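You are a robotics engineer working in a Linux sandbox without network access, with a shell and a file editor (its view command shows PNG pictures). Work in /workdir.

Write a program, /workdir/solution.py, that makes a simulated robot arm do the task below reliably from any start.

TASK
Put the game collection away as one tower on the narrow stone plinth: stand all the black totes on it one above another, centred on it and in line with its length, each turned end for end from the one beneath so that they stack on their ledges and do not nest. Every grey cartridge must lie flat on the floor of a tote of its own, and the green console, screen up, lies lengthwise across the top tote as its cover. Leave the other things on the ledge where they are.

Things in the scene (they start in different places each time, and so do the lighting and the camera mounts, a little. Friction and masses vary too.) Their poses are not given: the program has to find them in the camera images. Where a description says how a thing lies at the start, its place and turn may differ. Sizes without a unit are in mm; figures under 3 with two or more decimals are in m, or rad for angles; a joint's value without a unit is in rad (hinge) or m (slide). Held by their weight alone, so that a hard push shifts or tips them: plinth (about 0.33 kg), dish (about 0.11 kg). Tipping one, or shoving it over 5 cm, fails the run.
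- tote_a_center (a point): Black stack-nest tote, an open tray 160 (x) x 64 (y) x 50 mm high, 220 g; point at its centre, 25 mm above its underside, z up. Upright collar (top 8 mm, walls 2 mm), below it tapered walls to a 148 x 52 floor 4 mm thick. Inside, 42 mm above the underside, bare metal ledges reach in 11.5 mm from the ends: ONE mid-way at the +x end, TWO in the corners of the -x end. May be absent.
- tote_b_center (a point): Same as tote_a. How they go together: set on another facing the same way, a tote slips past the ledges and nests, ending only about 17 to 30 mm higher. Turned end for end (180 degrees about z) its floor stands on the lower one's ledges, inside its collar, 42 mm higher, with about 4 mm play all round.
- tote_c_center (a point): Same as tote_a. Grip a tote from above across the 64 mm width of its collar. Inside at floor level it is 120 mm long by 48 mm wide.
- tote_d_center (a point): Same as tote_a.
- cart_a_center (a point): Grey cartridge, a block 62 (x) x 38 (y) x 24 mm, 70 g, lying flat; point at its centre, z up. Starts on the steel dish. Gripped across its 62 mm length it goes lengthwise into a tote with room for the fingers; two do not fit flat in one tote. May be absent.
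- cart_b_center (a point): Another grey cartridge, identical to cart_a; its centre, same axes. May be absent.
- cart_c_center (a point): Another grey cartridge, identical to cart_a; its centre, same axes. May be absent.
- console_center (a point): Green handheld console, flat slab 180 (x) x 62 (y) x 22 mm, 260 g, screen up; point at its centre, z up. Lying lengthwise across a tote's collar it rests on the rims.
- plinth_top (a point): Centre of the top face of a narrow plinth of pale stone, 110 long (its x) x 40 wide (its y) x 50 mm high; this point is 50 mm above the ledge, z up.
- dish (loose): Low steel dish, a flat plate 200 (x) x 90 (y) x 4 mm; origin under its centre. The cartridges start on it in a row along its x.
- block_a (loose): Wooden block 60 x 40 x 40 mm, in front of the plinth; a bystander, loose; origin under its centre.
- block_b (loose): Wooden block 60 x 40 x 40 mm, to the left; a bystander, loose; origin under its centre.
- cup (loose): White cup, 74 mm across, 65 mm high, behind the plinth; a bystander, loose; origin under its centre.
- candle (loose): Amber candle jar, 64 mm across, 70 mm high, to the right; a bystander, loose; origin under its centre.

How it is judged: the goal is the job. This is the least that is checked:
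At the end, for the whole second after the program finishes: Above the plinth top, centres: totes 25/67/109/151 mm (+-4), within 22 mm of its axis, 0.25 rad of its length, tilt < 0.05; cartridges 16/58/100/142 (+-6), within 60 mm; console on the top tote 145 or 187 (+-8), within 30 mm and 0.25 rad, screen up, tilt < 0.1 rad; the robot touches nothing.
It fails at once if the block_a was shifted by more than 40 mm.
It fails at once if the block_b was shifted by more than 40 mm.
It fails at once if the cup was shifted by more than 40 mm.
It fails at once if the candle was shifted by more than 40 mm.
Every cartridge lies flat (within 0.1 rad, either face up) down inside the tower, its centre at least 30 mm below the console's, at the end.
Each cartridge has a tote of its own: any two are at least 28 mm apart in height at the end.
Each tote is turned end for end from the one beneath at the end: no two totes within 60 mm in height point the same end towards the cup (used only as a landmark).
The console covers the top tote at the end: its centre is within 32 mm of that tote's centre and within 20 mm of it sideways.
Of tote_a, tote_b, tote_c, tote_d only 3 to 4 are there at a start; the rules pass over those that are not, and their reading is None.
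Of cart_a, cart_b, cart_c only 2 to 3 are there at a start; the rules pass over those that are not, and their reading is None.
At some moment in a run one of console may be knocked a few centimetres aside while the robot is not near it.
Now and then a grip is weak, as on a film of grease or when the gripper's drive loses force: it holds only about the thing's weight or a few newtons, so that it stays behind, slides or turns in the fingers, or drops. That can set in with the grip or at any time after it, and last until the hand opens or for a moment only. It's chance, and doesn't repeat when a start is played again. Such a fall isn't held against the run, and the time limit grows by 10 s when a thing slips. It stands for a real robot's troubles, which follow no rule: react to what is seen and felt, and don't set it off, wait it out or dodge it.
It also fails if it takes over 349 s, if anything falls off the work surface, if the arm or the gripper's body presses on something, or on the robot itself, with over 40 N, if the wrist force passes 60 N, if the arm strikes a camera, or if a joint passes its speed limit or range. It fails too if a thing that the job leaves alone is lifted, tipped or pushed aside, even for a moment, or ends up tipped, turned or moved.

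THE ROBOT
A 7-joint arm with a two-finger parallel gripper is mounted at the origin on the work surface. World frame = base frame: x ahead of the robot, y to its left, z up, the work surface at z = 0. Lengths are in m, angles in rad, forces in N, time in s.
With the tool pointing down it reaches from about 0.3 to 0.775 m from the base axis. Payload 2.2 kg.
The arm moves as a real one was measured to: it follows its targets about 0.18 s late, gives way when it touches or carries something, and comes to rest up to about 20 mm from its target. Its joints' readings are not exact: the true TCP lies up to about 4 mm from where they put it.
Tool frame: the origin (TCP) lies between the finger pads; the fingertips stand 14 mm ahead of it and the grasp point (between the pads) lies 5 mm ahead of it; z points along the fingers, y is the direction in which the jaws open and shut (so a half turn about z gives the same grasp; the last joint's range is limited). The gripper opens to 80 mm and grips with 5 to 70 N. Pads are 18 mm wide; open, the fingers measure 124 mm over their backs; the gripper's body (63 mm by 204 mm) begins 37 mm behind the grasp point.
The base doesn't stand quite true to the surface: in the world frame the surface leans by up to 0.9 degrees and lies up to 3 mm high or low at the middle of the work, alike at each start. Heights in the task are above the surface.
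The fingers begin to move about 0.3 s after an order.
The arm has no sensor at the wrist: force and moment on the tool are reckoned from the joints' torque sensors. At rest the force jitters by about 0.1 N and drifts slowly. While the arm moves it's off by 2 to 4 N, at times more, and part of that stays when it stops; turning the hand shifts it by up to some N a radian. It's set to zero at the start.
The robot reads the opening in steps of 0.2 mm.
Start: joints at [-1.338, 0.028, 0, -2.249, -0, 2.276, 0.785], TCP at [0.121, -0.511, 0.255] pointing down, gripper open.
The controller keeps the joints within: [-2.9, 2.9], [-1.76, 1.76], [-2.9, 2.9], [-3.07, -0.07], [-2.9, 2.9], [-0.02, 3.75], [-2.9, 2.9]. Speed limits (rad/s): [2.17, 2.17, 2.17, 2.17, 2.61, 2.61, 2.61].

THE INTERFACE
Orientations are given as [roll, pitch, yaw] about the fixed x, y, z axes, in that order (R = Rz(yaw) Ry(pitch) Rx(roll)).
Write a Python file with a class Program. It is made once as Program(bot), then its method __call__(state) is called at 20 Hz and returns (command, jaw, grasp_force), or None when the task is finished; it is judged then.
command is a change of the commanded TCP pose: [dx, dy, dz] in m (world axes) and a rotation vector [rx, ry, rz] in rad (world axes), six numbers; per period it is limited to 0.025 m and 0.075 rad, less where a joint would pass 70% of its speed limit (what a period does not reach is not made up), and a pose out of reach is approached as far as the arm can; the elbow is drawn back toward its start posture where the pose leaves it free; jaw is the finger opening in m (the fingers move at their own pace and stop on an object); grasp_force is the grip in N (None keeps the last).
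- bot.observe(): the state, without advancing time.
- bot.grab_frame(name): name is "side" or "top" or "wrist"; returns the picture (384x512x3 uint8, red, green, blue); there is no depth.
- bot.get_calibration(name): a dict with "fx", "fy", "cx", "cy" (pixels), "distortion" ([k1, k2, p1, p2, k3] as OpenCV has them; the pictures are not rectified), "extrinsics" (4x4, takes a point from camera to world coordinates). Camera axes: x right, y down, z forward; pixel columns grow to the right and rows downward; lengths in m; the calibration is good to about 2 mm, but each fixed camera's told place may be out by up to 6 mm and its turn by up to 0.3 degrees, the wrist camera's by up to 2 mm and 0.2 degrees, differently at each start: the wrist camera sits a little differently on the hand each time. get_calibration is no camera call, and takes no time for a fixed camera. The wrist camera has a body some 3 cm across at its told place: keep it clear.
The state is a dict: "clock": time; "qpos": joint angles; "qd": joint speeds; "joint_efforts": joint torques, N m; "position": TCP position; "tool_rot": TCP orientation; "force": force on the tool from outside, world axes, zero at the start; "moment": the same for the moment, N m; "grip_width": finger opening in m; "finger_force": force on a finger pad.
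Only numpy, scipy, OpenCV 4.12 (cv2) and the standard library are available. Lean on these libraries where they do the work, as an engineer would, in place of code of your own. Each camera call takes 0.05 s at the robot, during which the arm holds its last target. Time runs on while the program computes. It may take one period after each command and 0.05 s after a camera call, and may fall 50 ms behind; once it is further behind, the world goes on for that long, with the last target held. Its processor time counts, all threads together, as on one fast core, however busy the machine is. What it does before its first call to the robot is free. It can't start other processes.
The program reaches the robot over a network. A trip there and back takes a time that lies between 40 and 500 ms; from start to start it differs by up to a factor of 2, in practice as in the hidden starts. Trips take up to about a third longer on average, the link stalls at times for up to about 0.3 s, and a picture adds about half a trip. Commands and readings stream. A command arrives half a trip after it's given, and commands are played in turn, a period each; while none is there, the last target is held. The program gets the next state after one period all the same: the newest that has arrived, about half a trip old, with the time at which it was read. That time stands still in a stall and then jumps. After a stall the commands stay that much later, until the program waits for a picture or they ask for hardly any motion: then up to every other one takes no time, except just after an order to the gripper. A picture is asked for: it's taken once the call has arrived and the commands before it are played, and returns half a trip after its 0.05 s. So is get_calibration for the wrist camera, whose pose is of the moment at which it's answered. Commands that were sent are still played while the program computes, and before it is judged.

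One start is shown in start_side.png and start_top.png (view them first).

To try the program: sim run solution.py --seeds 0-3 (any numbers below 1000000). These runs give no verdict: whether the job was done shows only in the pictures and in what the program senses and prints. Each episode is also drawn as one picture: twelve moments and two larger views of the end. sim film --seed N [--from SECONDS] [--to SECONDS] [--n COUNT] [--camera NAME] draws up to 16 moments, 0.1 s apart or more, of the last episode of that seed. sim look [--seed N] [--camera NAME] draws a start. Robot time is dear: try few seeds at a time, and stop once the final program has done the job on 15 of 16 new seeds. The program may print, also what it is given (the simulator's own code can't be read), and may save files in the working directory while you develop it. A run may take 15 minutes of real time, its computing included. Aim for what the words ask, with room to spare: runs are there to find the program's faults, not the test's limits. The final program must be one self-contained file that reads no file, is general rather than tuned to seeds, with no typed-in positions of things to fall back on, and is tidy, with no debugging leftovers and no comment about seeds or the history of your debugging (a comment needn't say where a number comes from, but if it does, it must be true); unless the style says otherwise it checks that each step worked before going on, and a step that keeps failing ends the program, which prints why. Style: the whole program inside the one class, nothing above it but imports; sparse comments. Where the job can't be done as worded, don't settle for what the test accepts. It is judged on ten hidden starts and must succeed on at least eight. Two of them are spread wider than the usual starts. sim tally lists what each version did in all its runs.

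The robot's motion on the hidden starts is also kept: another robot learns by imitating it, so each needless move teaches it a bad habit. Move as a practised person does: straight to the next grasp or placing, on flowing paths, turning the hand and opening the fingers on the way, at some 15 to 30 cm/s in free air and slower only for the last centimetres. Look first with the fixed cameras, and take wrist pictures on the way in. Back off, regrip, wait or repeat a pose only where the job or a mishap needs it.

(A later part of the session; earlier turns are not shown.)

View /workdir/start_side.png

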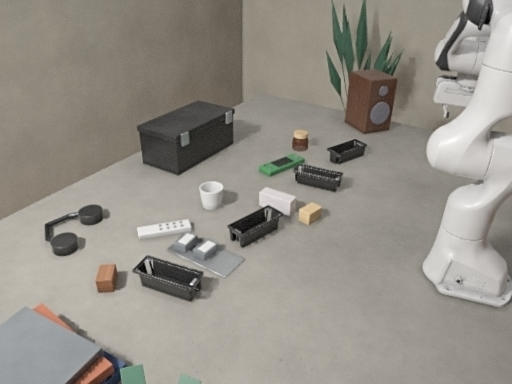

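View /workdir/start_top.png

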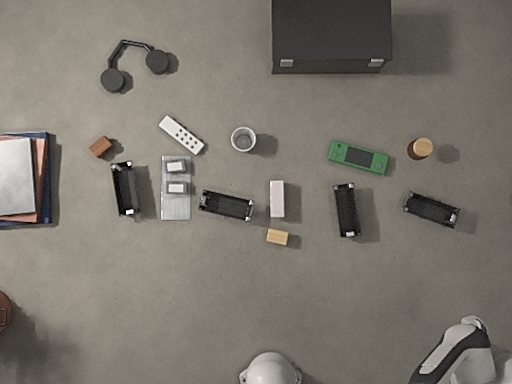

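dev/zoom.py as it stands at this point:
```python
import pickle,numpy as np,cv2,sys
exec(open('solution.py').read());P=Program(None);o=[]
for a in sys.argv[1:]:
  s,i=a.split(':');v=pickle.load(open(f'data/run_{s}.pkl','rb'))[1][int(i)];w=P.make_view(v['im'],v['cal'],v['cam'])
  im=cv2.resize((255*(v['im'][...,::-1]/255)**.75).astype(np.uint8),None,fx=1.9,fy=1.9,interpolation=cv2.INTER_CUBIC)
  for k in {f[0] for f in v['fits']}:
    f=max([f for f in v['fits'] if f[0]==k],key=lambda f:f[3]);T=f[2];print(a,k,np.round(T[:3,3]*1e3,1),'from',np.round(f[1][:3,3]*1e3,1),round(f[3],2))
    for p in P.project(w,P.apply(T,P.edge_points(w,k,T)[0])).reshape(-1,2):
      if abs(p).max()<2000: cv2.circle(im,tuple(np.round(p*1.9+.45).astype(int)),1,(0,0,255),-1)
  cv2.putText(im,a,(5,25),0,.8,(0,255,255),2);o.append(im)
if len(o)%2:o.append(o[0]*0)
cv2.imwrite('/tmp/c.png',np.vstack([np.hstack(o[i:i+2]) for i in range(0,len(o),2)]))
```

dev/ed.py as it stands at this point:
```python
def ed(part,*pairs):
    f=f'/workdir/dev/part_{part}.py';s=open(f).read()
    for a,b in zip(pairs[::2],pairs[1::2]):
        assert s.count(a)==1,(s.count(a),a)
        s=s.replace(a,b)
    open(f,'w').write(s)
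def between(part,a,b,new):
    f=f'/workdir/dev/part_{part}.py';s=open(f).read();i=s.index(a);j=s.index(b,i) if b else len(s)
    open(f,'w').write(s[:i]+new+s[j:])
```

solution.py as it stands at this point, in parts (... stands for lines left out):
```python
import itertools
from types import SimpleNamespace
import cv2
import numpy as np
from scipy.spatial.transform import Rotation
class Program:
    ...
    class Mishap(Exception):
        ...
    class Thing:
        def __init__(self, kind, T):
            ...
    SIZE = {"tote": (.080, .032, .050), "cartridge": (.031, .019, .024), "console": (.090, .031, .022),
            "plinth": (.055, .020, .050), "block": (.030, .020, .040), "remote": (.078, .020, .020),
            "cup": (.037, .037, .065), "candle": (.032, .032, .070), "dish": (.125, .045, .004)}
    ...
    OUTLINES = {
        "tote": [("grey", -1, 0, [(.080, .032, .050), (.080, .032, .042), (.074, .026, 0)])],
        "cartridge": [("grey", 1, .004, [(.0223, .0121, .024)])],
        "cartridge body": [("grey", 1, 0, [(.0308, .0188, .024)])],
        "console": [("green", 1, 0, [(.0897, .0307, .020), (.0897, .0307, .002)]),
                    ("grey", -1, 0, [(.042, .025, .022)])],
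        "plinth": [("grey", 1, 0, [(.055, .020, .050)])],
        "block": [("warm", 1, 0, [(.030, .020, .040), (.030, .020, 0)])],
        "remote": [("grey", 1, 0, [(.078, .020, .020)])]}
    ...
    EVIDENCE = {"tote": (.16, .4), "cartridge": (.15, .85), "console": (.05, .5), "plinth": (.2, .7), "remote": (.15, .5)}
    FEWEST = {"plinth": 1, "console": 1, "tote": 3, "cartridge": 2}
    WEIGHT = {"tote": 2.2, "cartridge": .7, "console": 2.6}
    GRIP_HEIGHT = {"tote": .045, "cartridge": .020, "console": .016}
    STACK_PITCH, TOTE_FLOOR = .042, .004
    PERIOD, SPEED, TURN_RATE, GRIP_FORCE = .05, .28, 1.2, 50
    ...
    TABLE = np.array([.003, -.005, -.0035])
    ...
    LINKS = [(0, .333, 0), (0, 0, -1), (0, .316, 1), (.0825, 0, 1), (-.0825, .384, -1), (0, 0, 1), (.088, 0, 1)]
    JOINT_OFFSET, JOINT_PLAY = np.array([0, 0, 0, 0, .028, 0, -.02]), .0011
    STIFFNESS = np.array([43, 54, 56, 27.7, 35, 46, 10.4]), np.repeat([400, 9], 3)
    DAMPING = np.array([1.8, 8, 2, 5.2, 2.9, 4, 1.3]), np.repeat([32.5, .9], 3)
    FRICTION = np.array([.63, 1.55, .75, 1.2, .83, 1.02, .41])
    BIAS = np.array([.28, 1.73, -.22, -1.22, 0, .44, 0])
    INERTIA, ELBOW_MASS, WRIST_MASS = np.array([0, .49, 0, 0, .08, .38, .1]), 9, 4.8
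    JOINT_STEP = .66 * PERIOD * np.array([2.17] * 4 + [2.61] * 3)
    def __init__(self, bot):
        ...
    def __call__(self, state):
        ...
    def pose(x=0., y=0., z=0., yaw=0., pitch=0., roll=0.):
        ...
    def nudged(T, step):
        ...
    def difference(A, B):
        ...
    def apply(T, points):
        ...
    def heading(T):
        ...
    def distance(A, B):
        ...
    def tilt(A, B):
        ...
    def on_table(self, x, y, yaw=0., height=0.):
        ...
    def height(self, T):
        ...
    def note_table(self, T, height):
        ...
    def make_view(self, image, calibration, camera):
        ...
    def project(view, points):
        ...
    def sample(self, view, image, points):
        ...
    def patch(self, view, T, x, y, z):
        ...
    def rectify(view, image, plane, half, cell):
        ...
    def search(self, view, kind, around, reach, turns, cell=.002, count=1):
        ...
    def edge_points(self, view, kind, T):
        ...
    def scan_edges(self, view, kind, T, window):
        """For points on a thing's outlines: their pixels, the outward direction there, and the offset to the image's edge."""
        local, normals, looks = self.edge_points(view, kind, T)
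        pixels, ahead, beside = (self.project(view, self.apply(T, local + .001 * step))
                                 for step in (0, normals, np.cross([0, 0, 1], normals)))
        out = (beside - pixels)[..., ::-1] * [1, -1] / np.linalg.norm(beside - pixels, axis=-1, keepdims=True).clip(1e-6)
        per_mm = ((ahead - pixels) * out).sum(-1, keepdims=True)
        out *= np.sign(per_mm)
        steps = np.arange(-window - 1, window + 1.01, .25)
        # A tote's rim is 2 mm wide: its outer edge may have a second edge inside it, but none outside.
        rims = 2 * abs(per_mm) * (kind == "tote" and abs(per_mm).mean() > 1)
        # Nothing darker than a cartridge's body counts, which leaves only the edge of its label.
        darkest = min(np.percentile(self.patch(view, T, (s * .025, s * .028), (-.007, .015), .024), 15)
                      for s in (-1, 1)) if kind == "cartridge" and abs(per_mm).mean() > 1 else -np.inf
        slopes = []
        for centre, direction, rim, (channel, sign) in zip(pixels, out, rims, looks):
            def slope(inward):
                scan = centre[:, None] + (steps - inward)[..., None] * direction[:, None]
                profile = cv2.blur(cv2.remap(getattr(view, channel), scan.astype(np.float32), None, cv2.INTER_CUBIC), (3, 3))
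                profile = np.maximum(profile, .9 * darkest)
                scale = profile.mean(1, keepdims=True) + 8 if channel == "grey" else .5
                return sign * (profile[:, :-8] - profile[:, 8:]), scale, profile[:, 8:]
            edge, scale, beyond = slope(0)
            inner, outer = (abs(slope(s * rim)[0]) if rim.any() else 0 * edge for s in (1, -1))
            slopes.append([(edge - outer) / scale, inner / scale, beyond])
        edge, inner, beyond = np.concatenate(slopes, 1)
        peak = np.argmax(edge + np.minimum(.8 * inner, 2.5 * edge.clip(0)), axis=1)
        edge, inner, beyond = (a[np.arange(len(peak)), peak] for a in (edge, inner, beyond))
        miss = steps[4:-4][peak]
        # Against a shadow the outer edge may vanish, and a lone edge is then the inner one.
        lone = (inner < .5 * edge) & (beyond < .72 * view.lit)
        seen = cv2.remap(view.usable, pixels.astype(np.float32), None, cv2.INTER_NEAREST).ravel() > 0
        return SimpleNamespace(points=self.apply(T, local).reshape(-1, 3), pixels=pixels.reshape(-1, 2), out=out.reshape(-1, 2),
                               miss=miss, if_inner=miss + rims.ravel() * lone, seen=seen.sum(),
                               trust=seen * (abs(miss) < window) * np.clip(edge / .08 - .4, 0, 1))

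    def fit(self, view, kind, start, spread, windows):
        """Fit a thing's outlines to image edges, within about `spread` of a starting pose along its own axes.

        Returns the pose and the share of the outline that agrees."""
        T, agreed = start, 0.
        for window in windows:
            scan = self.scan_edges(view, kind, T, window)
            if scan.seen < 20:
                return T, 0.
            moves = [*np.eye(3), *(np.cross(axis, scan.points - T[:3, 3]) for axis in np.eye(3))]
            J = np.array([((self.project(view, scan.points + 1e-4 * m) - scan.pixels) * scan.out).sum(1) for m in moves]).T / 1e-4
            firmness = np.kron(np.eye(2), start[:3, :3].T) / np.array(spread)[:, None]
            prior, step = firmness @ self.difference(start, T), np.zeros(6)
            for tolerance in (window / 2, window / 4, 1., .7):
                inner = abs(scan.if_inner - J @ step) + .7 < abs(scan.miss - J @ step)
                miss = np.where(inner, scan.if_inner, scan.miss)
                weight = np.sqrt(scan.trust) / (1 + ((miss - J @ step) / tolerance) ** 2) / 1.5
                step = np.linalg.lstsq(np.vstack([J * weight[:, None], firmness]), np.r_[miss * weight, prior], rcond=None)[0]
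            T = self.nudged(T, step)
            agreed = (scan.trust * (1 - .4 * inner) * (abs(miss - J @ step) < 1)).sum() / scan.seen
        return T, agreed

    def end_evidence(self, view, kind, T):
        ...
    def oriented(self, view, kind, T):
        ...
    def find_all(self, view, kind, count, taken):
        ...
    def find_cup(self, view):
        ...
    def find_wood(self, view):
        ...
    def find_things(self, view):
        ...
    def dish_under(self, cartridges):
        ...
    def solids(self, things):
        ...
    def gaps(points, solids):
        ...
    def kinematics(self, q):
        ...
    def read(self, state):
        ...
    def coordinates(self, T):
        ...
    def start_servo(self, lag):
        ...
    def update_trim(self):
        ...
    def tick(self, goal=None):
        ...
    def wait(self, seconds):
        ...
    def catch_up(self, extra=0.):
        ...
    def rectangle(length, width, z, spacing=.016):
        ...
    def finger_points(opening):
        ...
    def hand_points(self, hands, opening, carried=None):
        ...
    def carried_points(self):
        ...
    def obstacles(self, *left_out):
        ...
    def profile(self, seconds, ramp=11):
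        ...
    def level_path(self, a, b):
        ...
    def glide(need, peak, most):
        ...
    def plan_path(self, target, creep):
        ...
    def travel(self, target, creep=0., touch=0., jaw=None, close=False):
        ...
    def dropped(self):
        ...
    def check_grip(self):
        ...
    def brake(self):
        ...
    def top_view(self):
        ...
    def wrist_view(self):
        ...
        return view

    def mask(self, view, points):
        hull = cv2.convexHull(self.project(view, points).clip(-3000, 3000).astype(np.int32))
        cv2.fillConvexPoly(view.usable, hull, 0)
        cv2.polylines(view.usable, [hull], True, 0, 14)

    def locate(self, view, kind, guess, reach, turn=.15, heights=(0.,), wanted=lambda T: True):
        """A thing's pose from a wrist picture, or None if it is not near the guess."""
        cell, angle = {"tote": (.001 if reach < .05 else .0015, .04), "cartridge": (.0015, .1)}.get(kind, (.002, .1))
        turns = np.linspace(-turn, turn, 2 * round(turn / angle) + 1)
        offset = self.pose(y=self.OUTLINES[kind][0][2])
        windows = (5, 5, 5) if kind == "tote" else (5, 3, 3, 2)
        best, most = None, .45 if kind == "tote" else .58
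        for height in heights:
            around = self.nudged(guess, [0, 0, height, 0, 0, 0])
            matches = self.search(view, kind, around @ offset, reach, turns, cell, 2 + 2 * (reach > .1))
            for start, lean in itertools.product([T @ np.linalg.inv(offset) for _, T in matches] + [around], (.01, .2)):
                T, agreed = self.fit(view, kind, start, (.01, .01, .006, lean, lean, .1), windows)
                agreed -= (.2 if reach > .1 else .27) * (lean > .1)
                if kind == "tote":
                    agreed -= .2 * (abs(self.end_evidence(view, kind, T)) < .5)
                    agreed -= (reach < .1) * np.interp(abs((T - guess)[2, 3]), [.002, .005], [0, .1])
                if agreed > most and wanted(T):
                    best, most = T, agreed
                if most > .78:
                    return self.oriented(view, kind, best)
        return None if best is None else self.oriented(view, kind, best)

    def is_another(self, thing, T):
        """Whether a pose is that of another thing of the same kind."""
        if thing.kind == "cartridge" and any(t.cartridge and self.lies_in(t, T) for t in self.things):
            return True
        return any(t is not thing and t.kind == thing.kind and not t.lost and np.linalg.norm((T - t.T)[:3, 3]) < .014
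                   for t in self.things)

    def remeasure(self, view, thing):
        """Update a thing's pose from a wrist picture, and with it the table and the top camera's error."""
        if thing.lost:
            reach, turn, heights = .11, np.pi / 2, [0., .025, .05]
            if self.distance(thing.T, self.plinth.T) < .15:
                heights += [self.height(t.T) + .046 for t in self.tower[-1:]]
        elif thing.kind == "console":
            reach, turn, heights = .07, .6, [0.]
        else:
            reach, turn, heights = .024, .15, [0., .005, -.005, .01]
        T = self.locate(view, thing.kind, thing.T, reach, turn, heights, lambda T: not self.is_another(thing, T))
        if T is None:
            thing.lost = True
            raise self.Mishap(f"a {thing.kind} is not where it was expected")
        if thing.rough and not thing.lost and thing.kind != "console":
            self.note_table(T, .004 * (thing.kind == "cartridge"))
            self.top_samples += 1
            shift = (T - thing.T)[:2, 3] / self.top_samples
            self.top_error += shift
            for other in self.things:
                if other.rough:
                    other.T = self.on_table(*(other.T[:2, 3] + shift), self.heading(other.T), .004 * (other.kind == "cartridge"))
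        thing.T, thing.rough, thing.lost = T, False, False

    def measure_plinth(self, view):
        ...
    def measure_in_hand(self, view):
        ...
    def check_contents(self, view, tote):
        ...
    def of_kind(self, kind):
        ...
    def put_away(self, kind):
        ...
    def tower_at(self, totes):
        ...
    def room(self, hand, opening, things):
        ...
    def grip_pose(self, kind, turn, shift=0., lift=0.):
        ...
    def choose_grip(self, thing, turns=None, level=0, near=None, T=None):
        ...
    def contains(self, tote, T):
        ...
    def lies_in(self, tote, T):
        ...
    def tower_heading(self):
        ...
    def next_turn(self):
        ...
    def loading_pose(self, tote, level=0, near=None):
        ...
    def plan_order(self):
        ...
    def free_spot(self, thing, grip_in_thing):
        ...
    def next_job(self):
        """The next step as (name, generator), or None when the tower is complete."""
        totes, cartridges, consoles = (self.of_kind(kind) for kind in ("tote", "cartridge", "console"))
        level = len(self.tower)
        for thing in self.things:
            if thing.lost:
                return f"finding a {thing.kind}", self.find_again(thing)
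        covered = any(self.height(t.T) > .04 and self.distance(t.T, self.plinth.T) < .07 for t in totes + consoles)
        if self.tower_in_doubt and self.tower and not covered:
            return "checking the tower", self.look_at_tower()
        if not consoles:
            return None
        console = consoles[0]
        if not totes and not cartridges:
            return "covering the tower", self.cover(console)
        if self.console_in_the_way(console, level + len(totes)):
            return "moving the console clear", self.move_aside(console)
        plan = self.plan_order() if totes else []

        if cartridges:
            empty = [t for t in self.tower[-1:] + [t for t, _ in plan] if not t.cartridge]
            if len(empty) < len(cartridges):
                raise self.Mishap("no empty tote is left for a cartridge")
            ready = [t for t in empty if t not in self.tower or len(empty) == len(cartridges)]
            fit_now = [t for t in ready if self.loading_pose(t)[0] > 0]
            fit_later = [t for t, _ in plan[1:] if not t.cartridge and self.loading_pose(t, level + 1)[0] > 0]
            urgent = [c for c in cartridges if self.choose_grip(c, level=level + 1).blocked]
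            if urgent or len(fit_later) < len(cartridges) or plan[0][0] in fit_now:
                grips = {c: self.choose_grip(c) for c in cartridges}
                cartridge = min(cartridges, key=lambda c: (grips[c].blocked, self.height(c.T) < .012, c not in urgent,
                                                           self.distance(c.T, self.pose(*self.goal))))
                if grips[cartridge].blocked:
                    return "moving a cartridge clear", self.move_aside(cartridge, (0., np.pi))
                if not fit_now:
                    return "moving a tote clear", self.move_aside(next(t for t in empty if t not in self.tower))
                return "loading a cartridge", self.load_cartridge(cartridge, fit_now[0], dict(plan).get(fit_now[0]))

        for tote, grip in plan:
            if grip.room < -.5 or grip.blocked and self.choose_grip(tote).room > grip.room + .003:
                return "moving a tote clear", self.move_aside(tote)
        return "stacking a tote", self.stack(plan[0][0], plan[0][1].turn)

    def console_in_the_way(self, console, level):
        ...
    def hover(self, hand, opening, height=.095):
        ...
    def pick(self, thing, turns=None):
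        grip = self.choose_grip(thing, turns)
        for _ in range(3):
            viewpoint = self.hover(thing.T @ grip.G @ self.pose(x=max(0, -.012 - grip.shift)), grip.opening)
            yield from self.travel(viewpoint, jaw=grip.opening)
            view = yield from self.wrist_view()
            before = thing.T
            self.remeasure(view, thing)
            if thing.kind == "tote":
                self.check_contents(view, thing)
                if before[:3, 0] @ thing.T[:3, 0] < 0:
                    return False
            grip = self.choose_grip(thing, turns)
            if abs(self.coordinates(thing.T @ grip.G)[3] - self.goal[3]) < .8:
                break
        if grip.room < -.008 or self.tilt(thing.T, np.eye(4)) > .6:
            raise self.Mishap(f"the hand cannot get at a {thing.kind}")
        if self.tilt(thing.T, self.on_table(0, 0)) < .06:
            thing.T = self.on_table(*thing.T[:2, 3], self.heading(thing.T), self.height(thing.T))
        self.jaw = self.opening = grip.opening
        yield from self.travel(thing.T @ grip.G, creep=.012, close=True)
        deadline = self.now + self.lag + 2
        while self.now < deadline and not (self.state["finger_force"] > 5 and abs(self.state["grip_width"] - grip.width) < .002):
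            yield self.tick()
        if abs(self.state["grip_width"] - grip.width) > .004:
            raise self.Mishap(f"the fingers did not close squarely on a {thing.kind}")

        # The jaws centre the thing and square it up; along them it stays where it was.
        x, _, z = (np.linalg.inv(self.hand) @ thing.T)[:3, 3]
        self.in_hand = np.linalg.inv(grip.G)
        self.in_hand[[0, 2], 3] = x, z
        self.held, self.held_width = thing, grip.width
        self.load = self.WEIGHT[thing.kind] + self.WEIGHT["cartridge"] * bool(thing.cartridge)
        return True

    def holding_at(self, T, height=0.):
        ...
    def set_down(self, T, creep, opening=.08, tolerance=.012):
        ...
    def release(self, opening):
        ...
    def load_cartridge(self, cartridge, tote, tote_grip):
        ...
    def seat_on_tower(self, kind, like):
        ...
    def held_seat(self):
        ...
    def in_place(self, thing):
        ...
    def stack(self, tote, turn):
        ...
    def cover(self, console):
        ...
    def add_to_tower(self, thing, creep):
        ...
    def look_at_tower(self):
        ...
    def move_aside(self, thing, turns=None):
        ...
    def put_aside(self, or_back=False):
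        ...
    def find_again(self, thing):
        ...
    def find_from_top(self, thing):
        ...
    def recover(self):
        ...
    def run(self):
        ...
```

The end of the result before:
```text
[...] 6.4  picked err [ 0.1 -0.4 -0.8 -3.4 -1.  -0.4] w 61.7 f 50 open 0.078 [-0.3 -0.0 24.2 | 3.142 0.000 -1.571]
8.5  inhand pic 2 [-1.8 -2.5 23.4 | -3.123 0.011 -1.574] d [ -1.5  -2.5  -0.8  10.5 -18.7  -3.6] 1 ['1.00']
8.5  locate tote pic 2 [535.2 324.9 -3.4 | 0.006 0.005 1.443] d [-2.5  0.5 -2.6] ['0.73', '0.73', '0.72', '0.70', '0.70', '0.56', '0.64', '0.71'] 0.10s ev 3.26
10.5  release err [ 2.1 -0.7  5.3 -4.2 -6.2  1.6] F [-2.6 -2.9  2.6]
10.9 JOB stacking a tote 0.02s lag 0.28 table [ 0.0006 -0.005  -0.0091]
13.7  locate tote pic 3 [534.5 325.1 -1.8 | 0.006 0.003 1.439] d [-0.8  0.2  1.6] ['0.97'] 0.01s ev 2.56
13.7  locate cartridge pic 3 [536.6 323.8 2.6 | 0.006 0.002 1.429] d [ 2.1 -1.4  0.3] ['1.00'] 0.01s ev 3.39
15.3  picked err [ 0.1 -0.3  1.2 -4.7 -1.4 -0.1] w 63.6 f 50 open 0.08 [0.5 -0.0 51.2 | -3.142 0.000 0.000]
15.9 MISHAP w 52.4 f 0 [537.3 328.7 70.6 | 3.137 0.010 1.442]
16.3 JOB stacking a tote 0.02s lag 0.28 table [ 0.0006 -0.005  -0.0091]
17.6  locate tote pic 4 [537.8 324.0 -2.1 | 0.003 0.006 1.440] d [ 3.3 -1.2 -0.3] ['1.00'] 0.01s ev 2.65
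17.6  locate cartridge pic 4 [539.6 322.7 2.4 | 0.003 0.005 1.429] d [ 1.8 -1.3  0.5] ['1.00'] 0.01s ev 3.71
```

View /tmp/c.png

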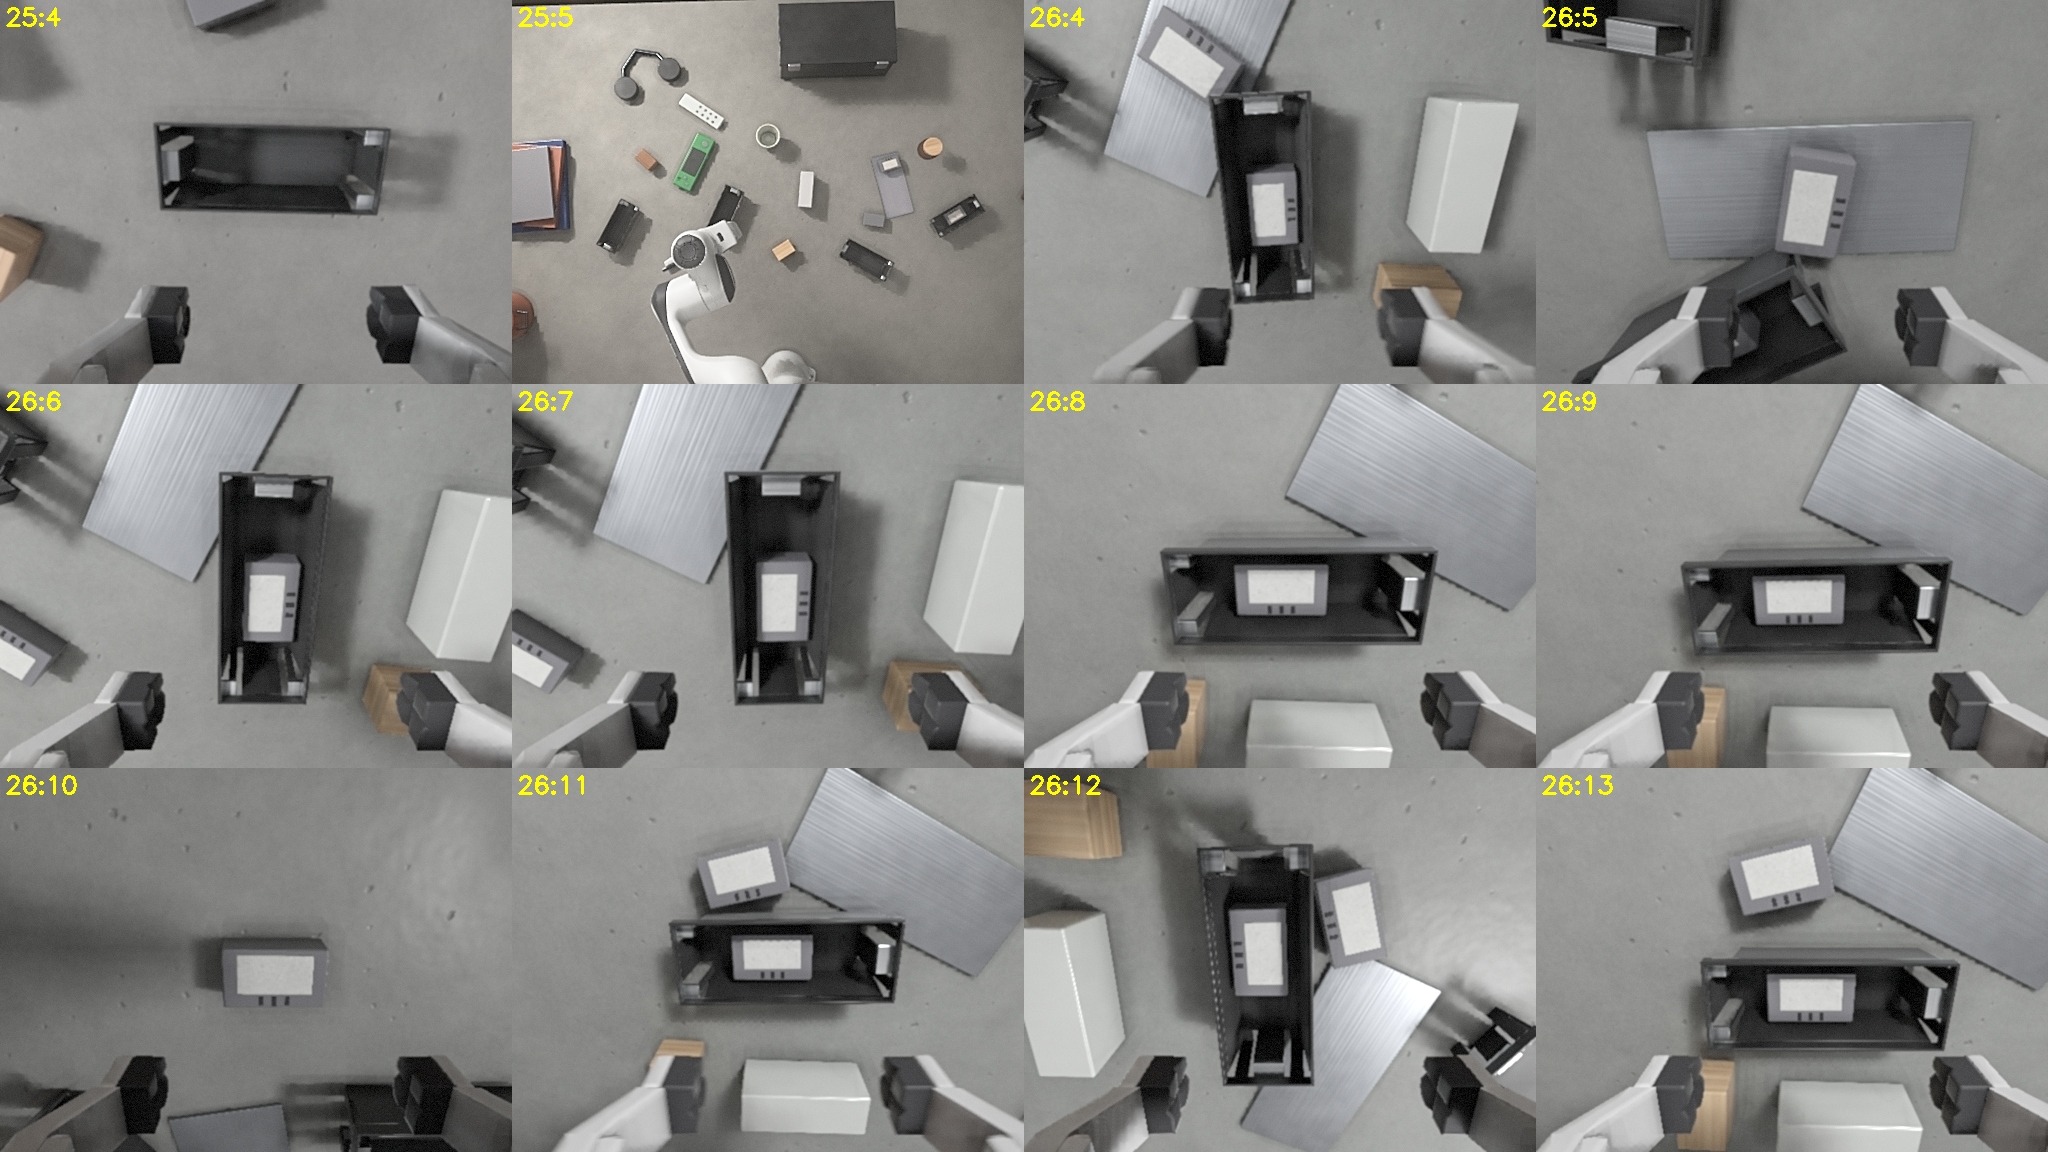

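```bash
cd /workdir; for s in 24 25 26 27; do cp data/run_$s.pkl data/keep/f$s.pkl; done; cat > /tmp/t.py <<'E'
import pickle,numpy as np,cv2,time
exec(open('solution.py').read());P=Program(None)
for fn,i in (('f26',4),('f26',6),('f26',8),('f26',11)):
    v=pickle.load(open(f'data/keep/{fn}.pkl','rb'))[1][i];w=P.make_view(v['im'],v['cal'],v['cam']);w.usable=v['usable']
    G=P.on_table(.461,.157,.2);print(fn,i)
    for cell in(.0015,.002,.003):
        t=time.process_time();m=P.search(w,'tote',G,.11,np.linspace(-1.57,1.57,79),cell,4);t=time.process_time()-t
        for sc,T in m[:3]:
            F,a=P.fit(w,'tote',T,(.01,.01,.006,.01,.01,.1),(5,5,5));print(cell,'%.2fs'%t,round(sc,3),(T[:3,3]*1e3).round(),round(P.heading(T),2),'->',(F[:3,3]*1e3).round(),round(P.heading(F),2),round(a,2),round(P.end_evidence(w,'tote',F),2))
E
OMP_NUM_THREADS=1 python3 /tmp/t.py; python3 dev/zoom.py 26:4 26:6
```

View /tmp/c.png

```text
f26 4
0.0015 0.10s 0.53 [436. 175.   3.] 0.28 -> [436. 175.  -0.] 0.26 0.53 2.58
0.0015 0.10s 0.334 [485. 250.   2.] 1.21 -> [485. 251.   3.] 1.2 0.28 -1.59
0.0015 0.10s 0.288 [495. 139.   3.] -1.37 -> [493. 137.  -3.] -1.42 0.26 0.13
0.002 0.04s 0.353 [437. 175.   3.] 0.28 -> [436. 175.  -0.] 0.26 0.53 2.56
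0.002 0.04s 0.245 [361.  95.   3.] 1.33 -> [358.  99.   5.] 1.34 0.12 -0.28
0.002 0.04s 0.214 [489. 253.   2.] 1.25 -> [488. 252.   1.] 1.25 0.21 -0.62
0.003 0.03s 0.391 [439. 174.   3.] 0.2 -> [438. 173.   1.] 0.21 0.72 2.77
0.003 0.03s 0.276 [368.  93.   3.] 1.05 -> [369.  90.   1.] 1.09 0.16 0.74
0.003 0.03s 0.252 [482. 257.   2.] 1.37 -> [482. 256.   3.] 1.38 0.15 -0.43
f26 6
0.0015 0.10s 0.602 [436. 168.   3.] 0.16 -> [436. 169.   1.] 0.18 0.82 2.76
0.0015 0.10s 0.33 [371. 208.   3.] -0.52 -> [370. 208.   3.] -0.51 0.22 2.58
0.0015 0.10s 0.33 [393.  93.   3.] 1.61 -> [393.  94.   4.] 1.62 0.12 -1.82
0.002 0.04s 0.428 [435. 175.   3.] 0.28 -> [436. 174.   2.] 0.25 0.47 1.4
0.002 0.04s 0.276 [377.  93.   3.] 1.57 -> [372.  93.   4.] 1.68 0.17 0.41
0.002 0.04s 0.185 [481. 255.   2.] 1.37 -> [483. 256.   3.] 1.38 0.15 -0.46
0.003 0.03s 0.489 [436. 173.   3.] 0.2 -> [436. 169.   1.] 0.19 0.77 2.76
0.003 0.03s 0.28 [380.  91.   3.] 1.53 -> [384.  93.   1.] 1.58 0.13 -1.45
0.003 0.03s 0.223 [479. 258.   2.] 1.37 -> [481. 256.   2.] 1.37 0.17 -0.52
f26 8
0.0015 0.09s 0.869 [441. 169.   3.] 0.16 -> [439. 170.   4.] 0.18 0.82 2.02
0.0015 0.09s 0.314 [492. 135.   3.] 1.73 -> [496. 135.  -2.] 1.73 0.51 -0.11
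0.0015 0.09s 0.268 [388. 111.   3.] 1.61 -> [389. 111.   4.] 1.61 0.18 -1.02
0.002 0.04s 0.59 [439. 168.   3.] 0.16 -> [439. 170.   4.] 0.18 0.81 2.02
0.002 0.04s 0.233 [524. 130.   2.] -0.97 -> [525. 128.   1.] -0.94 0.2 0.73
0.002 0.04s 0.166 [377. 112.   3.] 1.61 -> [383. 111.   3.] 1.72 0.25 -0.7
0.003 0.03s 0.647 [438. 166.   3.] 0.16 -> [439. 170.   4.] 0.18 0.82 2.03
0.003 0.03s 0.286 [523. 132.   2.] -1.01 -> [524. 132.   1.] -0.99 0.22 0.57
0.003 0.03s 0.189 [387. 112.   3.] 1.53 -> [387. 110.   3.] 1.53 0.09 -1.53
f26 11
0.0015 0.10s 0.758 [439. 169.   3.] 0.2 -> [439. 168.   5.] 0.19 0.6 2.09
0.0015 0.10s 0.336 [494. 133.   3.] 1.73 -> [495. 136.   1.] 1.74 0.45 -0.09
0.0015 0.10s 0.335 [394.  73.   3.] 1.65 -> [391.  75.   1.] 1.67 0.25 -0.77
0.002 0.04s 0.497 [439. 167.   3.] 0.2 -> [440. 168.   5.] 0.19 0.58 2.1
0.002 0.04s 0.246 [501. 128.   3.] -1.33 -> [500. 122.  -3.] -1.4 0.31 1.02
0.002 0.04s 0.161 [395.  75.   3.] 1.57 -> [396.  76.   2.] 1.56 0.11 -0.79
0.003 0.03s 0.53 [438. 166.   3.] 0.16 -> [439. 168.   5.] 0.19 0.58 2.09
0.003 0.03s 0.263 [504. 126.   3.] -1.29 -> [501. 121.  -4.] -1.38 0.38 1.08
0.003 0.03s 0.216 [402.  77.   3.] 1.37 -> [398.  74.   3.] 1.37 0.16 0.35
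26:4 tote [452.7 172.2  19.2] from [452.9 172.5  26.5] 0.55
26:6 cartridge body [438.7 170.3  26.3] from [436.  169.7  22.9] 0.82
26:6 tote [442.4 171.9   7.4] from [446.6 172.1  14.2] 0.58
26:6 cartridge [437.  169.2  37.4] from [435.4 167.7  34.9] 0.97
```

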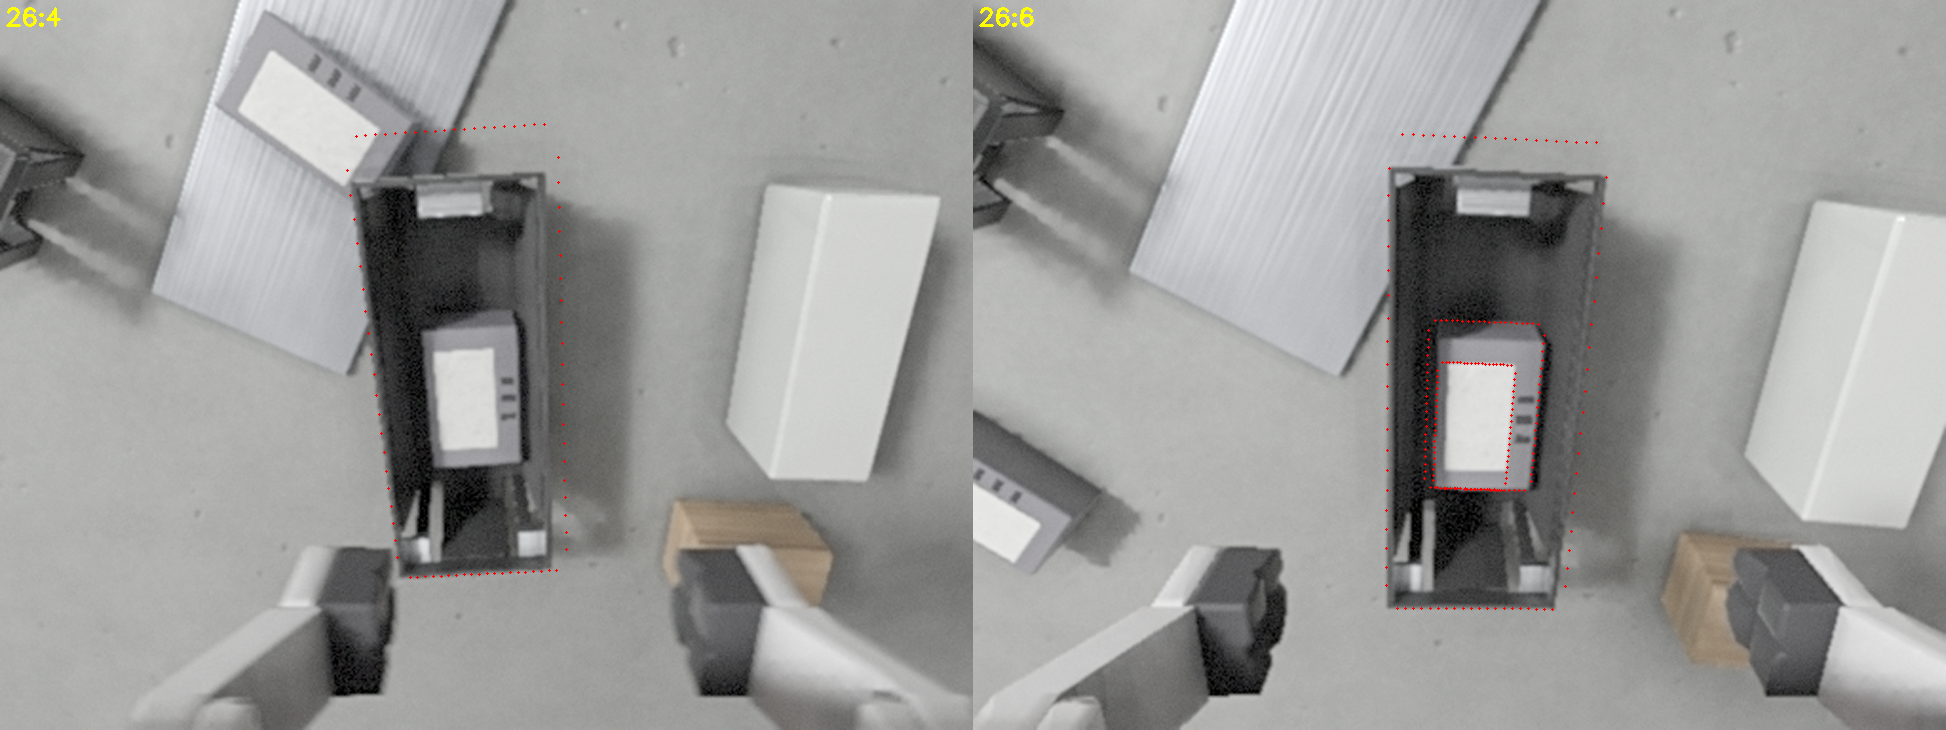

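```bash
cd /workdir/dev; python3 - <<'E'
from ed import *
ed('vision','''                               miss=miss, if_inner=miss + rims.ravel() * lone, seen=seen.sum(),
''','''                               miss=miss, if_inner=miss + rims.ravel() * lone, seen=seen, close_up=close_up,
''','''        rims = 2 * abs(per_mm) * (kind == "tote" and abs(per_mm).mean() > 1)''','''        rims = 2 * abs(per_mm) * (kind == "tote" and close_up)''',
'''if kind == "cartridge" and abs(per_mm).mean() > 1 else''','''if kind == "cartridge" and close_up else''',
'''        out *= np.sign(per_mm)
''','''        out *= np.sign(per_mm)
        close_up = abs(per_mm).mean() > .8
''','if scan.seen < 20:','if scan.seen.sum() < 20:',
'''            agreed = (scan.trust * (1 - .4 * inner) * (abs(miss - J @ step) < 1)).sum() / scan.seen
        return T, agreed
''','''        support = (scan.trust * (1 - .4 * inner) * (abs(miss - J @ step) < 1)).reshape(-1, 20).sum(1)
        seen = scan.seen.reshape(-1, 20).sum(1)
        side_missing = scan.close_up and kind == "tote" and ((seen > 10) & (support < .1 * seen)).any()
        return T, support.sum() / seen.sum() - .12 * side_missing
''','''        T, agreed = start, 0.
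''','''        T = start
''')
between('task','    def locate(','    def is_another','''    def locate(self, view, kind, guess, reach, turn=.15, heights=(0.,), wanted=lambda T: True):
        """A thing's pose from a wrist picture, or None if it is not near the guess."""
        wide = reach > .1
        cells, angle = {"tote": ((.003, .0015) if wide else (.001,), .04), "cartridge": ((.0015,), .1)}.get(kind, ((.002,), .1))
        turns = np.linspace(-turn, turn, 2 * round(turn / angle) + 1)
        offset = self.pose(y=self.OUTLINES[kind][0][2])
        windows = (5, 5, 5) if kind == "tote" else (5, 3, 3, 2)
        best, most = None, .45 if kind == "tote" else .58
        for height, cell in itertools.product(heights, cells):
            around = self.nudged(guess, [0, 0, height, 0, 0, 0])
            matches = self.search(view, kind, around @ offset, reach, turns, cell, 2 + 2 * wide)
            for start, lean in itertools.product([T @ np.linalg.inv(offset) for _, T in matches] + [around], (.01, .2)):
                T, agreed = self.fit(view, kind, start, (.01, .01, .006, lean, lean, .1), windows)
                agreed -= (.2 if wide else .27) * (lean > .1)
                if kind == "tote":
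                    agreed -= .2 * (abs(self.end_evidence(view, kind, T)) < .5)
                    agreed -= np.interp(abs((T - guess)[2, 3]), [.002, .005], [0, .1])
                if agreed > most and wanted(T):
                    best, most = T, agreed
                if most > .78:
                    return self.oriented(view, kind, best)
        return None if best is None else self.oriented(view, kind, best)

''')
ed('task','''        if thing.lost:
            reach, turn, heights = .11, np.pi / 2, [0., .025, .05]
            if self.distance(thing.T, self.plinth.T) < .15:
                heights += [self.height(t.T) + .046 for t in self.tower[-1:]]
''','''        guess = thing.T
        if thing.lost:
            guess = self.on_table(*guess[:2, 3], self.heading(guess))
            reach, turn, heights = .11, np.pi / 2, [0., .025, .05]
            if self.tower and self.distance(guess, self.plinth.T) < .15:
                heights += [self.height(self.tower[-1].T) + above for above in (.046, .01)]
''','self.locate(view, thing.kind, thing.T, reach,','self.locate(view, thing.kind, guess, reach,',
'''        if abs(self.state["grip_width"] - grip.width) > .004:
''','''        if abs(self.state["grip_width"] - grip.width) > .004:
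            thing.lost = True
''')
E
cd ..; cat dev/part_head.py dev/part_vision.py dev/part_ctrl.py dev/part_task.py > solution.py
cat > dev/replay4.py <<'E'
import pickle,numpy as np,sys,time
exec(open('solution.py').read());P=Program(None);rng=np.random.default_rng(0);n=ok=0;ts=[]
for fn in sys.argv[1:]:
  for i,v in enumerate(pickle.load(open(fn,'rb'))[1][:30]):
    if v['cal']['fx']>400 or 'usable' not in v or any(f[4][0]==.004 for f in v['fits']): continue
    w=P.make_view(v['im'],v['cal'],v['cam']);w.usable=v['usable'];kind=v['fits'][0][0]
    G=max([f for f in v['fits'] if f[0]==kind and f[4][3]<.1],key=lambda f:f[3]);a=G[3];G=G[2]
    if fn[-7:-4]=='f26' and i in(4,6,7): G=P.on_table(.437,.17,.19);a=1
    if a<.7: continue
    H=[0,.025,.05]+([P.height(G)+.004] if G[2,3]>.07 else [])
    t=time.process_time();T=P.locate(w,kind,P.on_table(*(G[:2,3]+rng.uniform(-.05,.05,2)),rng.uniform(0,3)),.11,np.pi/2,H);ts.append(time.process_time()-t);n+=1
    d=None if T is None else (T-G)[:3,3]*1e3
    if d is not None and abs(d).max()<7: ok+=1
    else: print(fn[-7:],i,kind,round(a,2),d if d is None else d.round(),(G[:3,3]*1e3).round())
print(ok,n,np.percentile(ts,[50,90,100]))
E
OMP_NUM_THREADS=1 python3 dev/replay4.py data/keep/{c6,c7,c8,d15,d16,d18,d19,e20,e21,e22,e23,f24,f26,f27}.pkl;OMP_NUM_THREADS=1 python3 dev/replay3.py data/keep/{b3,c6,c7,c8,c9,d15,d16,d18,d19,e20,e21,e22,e23}.pkl
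```

```text
/c6.pkl 20 tote 0.91 [  1.  18. -31.] [465.  55.  57.]
/c7.pkl 26 console 0.76 [127. -35.  -2.] [465.  94. 227.]
/c8.pkl 1 cartridge 1.0 [68. 18.  1.] [ 511. -193.    5.]
d15.pkl 1 cartridge 1.0 [53. 38. -1.] [ 556. -168.    7.]
d15.pkl 9 cartridge 1.0 [-51. -36.  -1.] [659. -93.   8.]
d16.pkl 1 cartridge 1.0 [ 61. -13.  -1.] [ 512. -269.    8.]
d16.pkl 3 cartridge 1.0 [66. -3. -1.] [ 574. -281.    7.]
d18.pkl 1 cartridge 1.0 [63. 14.  2.] [ 562. -301.    6.]
d19.pkl 2 cartridge 1.0 [47. 44. -0.] [516. 357.   3.]
d19.pkl 6 tote 0.79 [  5.   6. -49.] [478.   0.  52.]
e20.pkl 6 tote 0.9 [-14.   2. -16.] [606.  21.  52.]
e21.pkl 1 cartridge 1.0 [65. -5. -1.] [473. 285.   5.]
e21.pkl 6 cartridge 1.0 [-63.   0.   1.] [600. 283.   4.]
e22.pkl 1 cartridge 1.0 [60. -4. -1.] [526. 214.   4.]
e23.pkl 1 cartridge 1.0 [66.  3. -1.] [ 468. -347.    9.]
e23.pkl 3 cartridge 1.0 [ 60. -13.  -1.] [ 534. -343.    7.]
f24.pkl 1 cartridge 1.0 [ 62. -14.  -1.] [605. 135.   3.]
f26.pkl 8 cartridge 0.91 [  0. -24. -34.] [429. 186.  40.]
f26.pkl 9 cartridge 0.76 [  1. -26. -35.] [429. 187.  42.]
f26.pkl 12 cartridge 0.81 [ 10. -10. -34.] [422. 175.  42.]
f26.pkl 13 cartridge 0.96 [  3. -26. -34.] [428. 166.  39.]
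f26.pkl 14 cartridge 0.96 [  2. -25. -33.] [431. 165.  39.]
f26.pkl 15 cartridge 0.96 [  1. -25. -34.] [431. 165.  39.]
f27.pkl 1 cartridge 1.0 [66. -6. -1.] [ 481. -221.    5.]
f27.pkl 7 cartridge 1.0 [ 63. -18.  -0.] [ 547. -226.    5.]
148 173 [0.03246373 0.63528356 0.81272701]
p/c6.pkl 22 6 [0.71, 0.69, 0.7, 0.68, 0.67, 0.7] [2.  0.5 2.2 4.9 3.6 3.9] [421.2 -83.2   3.7]
p/c7.pkl 9 6 [0.76, 0.61, 0.64, 0.77, 0.76, 0.67] [ 1.6  2.6  3.2 13.7  8.3  3.9] [ 523.9 -189.7    3.5]
  inhand p/c7.pkl 17 tote [ 0.1 -1.1  4.4 -2.2 -7.6 -0.3] 2 0.9 0.9 0.01s
  inhand p/c7.pkl 18 tote [  0.6  -0.9   5.  -11.3   3.    0.2] 5 0.95 0.8 0.02s
  inhand p/c7.pkl 19 tote [  0.7  -0.8   5.  -12.    4.5   0.3] 4 0.97 0.8 0.01s
  inhand p/c7.pkl 20 tote [  0.7  -0.8   5.  -11.9   4.3  -0. ] 4 0.97 0.8 0.01s
p/c7.pkl 27 none
  inhand p/c8.pkl 7 tote [ 0.1  1.1  2.8  4.  -2.7  2.1] 4 0.97 0.78 0.02s
p/c9.pkl 21 6 [0.77, 0.78, 0.78, 0.78, 0.46, 0.76] [0.6 2.  0.5 9.9 8.  0.4] [575.9  46.   53.1]
  inhand /d16.pkl 9 tote [ 0.2  0.8  2.3  8.8 -0.2  1.4] 4 0.97 0.83 0.01s
/d18.pkl 9 6 [0.68, 0.67, 0.69, 0.7, 0.67, 0.72] [2.5 5.3 6.2 7.4 6.7 8.7] [ 515.8 -454.3    4.5]
  inhand /d18.pkl 20 console [-0.   0.  -0.1  0.1 -1.5  0.1] 13 0.81 0.81 0.04s
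  inhand /e20.pkl 17 tote [-0.4  0.3 -3.4  4.3 -2.   0.8] 9 0.88 0.84 0.03s
/e21.pkl 13 6 [0.57, 0.86, 0.66, 0.84, 0.86, 0.57] [10.7  5.6  1.1 14.9  5.7  3.4] [303.5 331.8   2.8]
  inhand /e21.pkl 18 console [ -0.3   0.3  -1.5   1.7 -25.2  -5.5] 17 0.85 0.78 0.06s
  inhand /e22.pkl 4 cartridge [ -5.8  -0.7   4.8  -3.8 -58.8  -3.8] 24 0.77 0.72 0.07s
  inhand /e23.pkl 20 console [ -0.1   0.3  -1.7   1.5 -18.1  -3.3] 11 0.83 0.82 0.04s
122 [0.45 0.48 0.55 8.46 7.49 1.43] [0.46 0.67 0.89] 3.3346994535519126
```

```bash
cd /workdir; cat > /tmp/t.py <<'E'
import pickle,numpy as np,cv2,time
exec(open('solution.py').read());P=Program(None);rng=np.random.default_rng(1)
for fn,i,G in (('e21',13,(.3035,.3318)),):
    v=pickle.load(open(f'data/keep/{fn}.pkl','rb'))[1][i];w=P.make_view(v['im'],v['cal'],v['cam']);w.usable=v['usable']
    G=P.on_table(*G,P.heading(v['fits'][0][2]));print(fn,i)
    for k in range(5):
      g=P.nudged(G,rng.normal(size=6)*[.005,.005,.0015,0,0,.03])
      for cell in(.001,.003):
        m=P.search(w,'tote',g,.024,np.linspace(-.15,.15,9),cell,2)
        for sc,T in m[:1]:
            F,a=P.fit(w,'tote',T,(.01,.01,.006,.01,.01,.1),(5,5,5));print(cell,round(sc,3),(T[:3,3]*1e3).round(),round(P.heading(T),2),'->',(F[:3,3]*1e3).round(),round(P.heading(F),2),round(a,2),round(P.end_evidence(w,'tote',F),2))
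E
OMP_NUM_THREADS=1 python3 /tmp/t.py; python3 dev/zoom.py 21:13 24:2
```

View /tmp/c.png

```text
e21 13
0.001 0.627 [293. 329.   3.] -1.1 -> [293. 327.   1.] -1.11 0.59 0.78
0.003 0.628 [298. 329.   3.] -1.13 -> [297. 329.   1.] -1.11 0.48 1.98
0.001 0.658 [293. 327.   3.] -1.13 -> [292. 326.   3.] -1.11 0.43 0.38
0.003 0.618 [296. 330.   3.] -1.17 -> [295. 328.   1.] -1.11 0.44 1.24
0.001 0.649 [294. 327.   2.] -1.12 -> [293. 327.   1.] -1.11 0.58 0.77
0.003 0.622 [297. 330.   2.] -1.19 -> [298. 330.   2.] -1.18 0.32 1.19
0.001 0.672 [294. 327.   3.] -1.12 -> [292. 326.   3.] -1.1 0.43 0.38
0.003 0.631 [297. 329.   3.] -1.15 -> [298. 329.   1.] -1.13 0.42 1.97
0.001 0.652 [294. 326.   3.] -1.1 -> [293. 327.   1.] -1.11 0.57 0.79
0.003 0.615 [299. 330.   2.] -1.1 -> [298. 329.   1.] -1.11 0.48 2.0
21:13 cartridge [300.1 328.9   5.4] from [299.6 329.2   5. ] 1.0
21:13 tote [303.5 331.8   1. ] from [305.7 330.7   2.9] 0.86
24:2 cartridge [493.1 331.  112.6] from [494.4 328.3 111.8] 1.0
24:2 tote [535.2 324.9  -3.4] from [538.8 325.3  -0.8] 0.74
```

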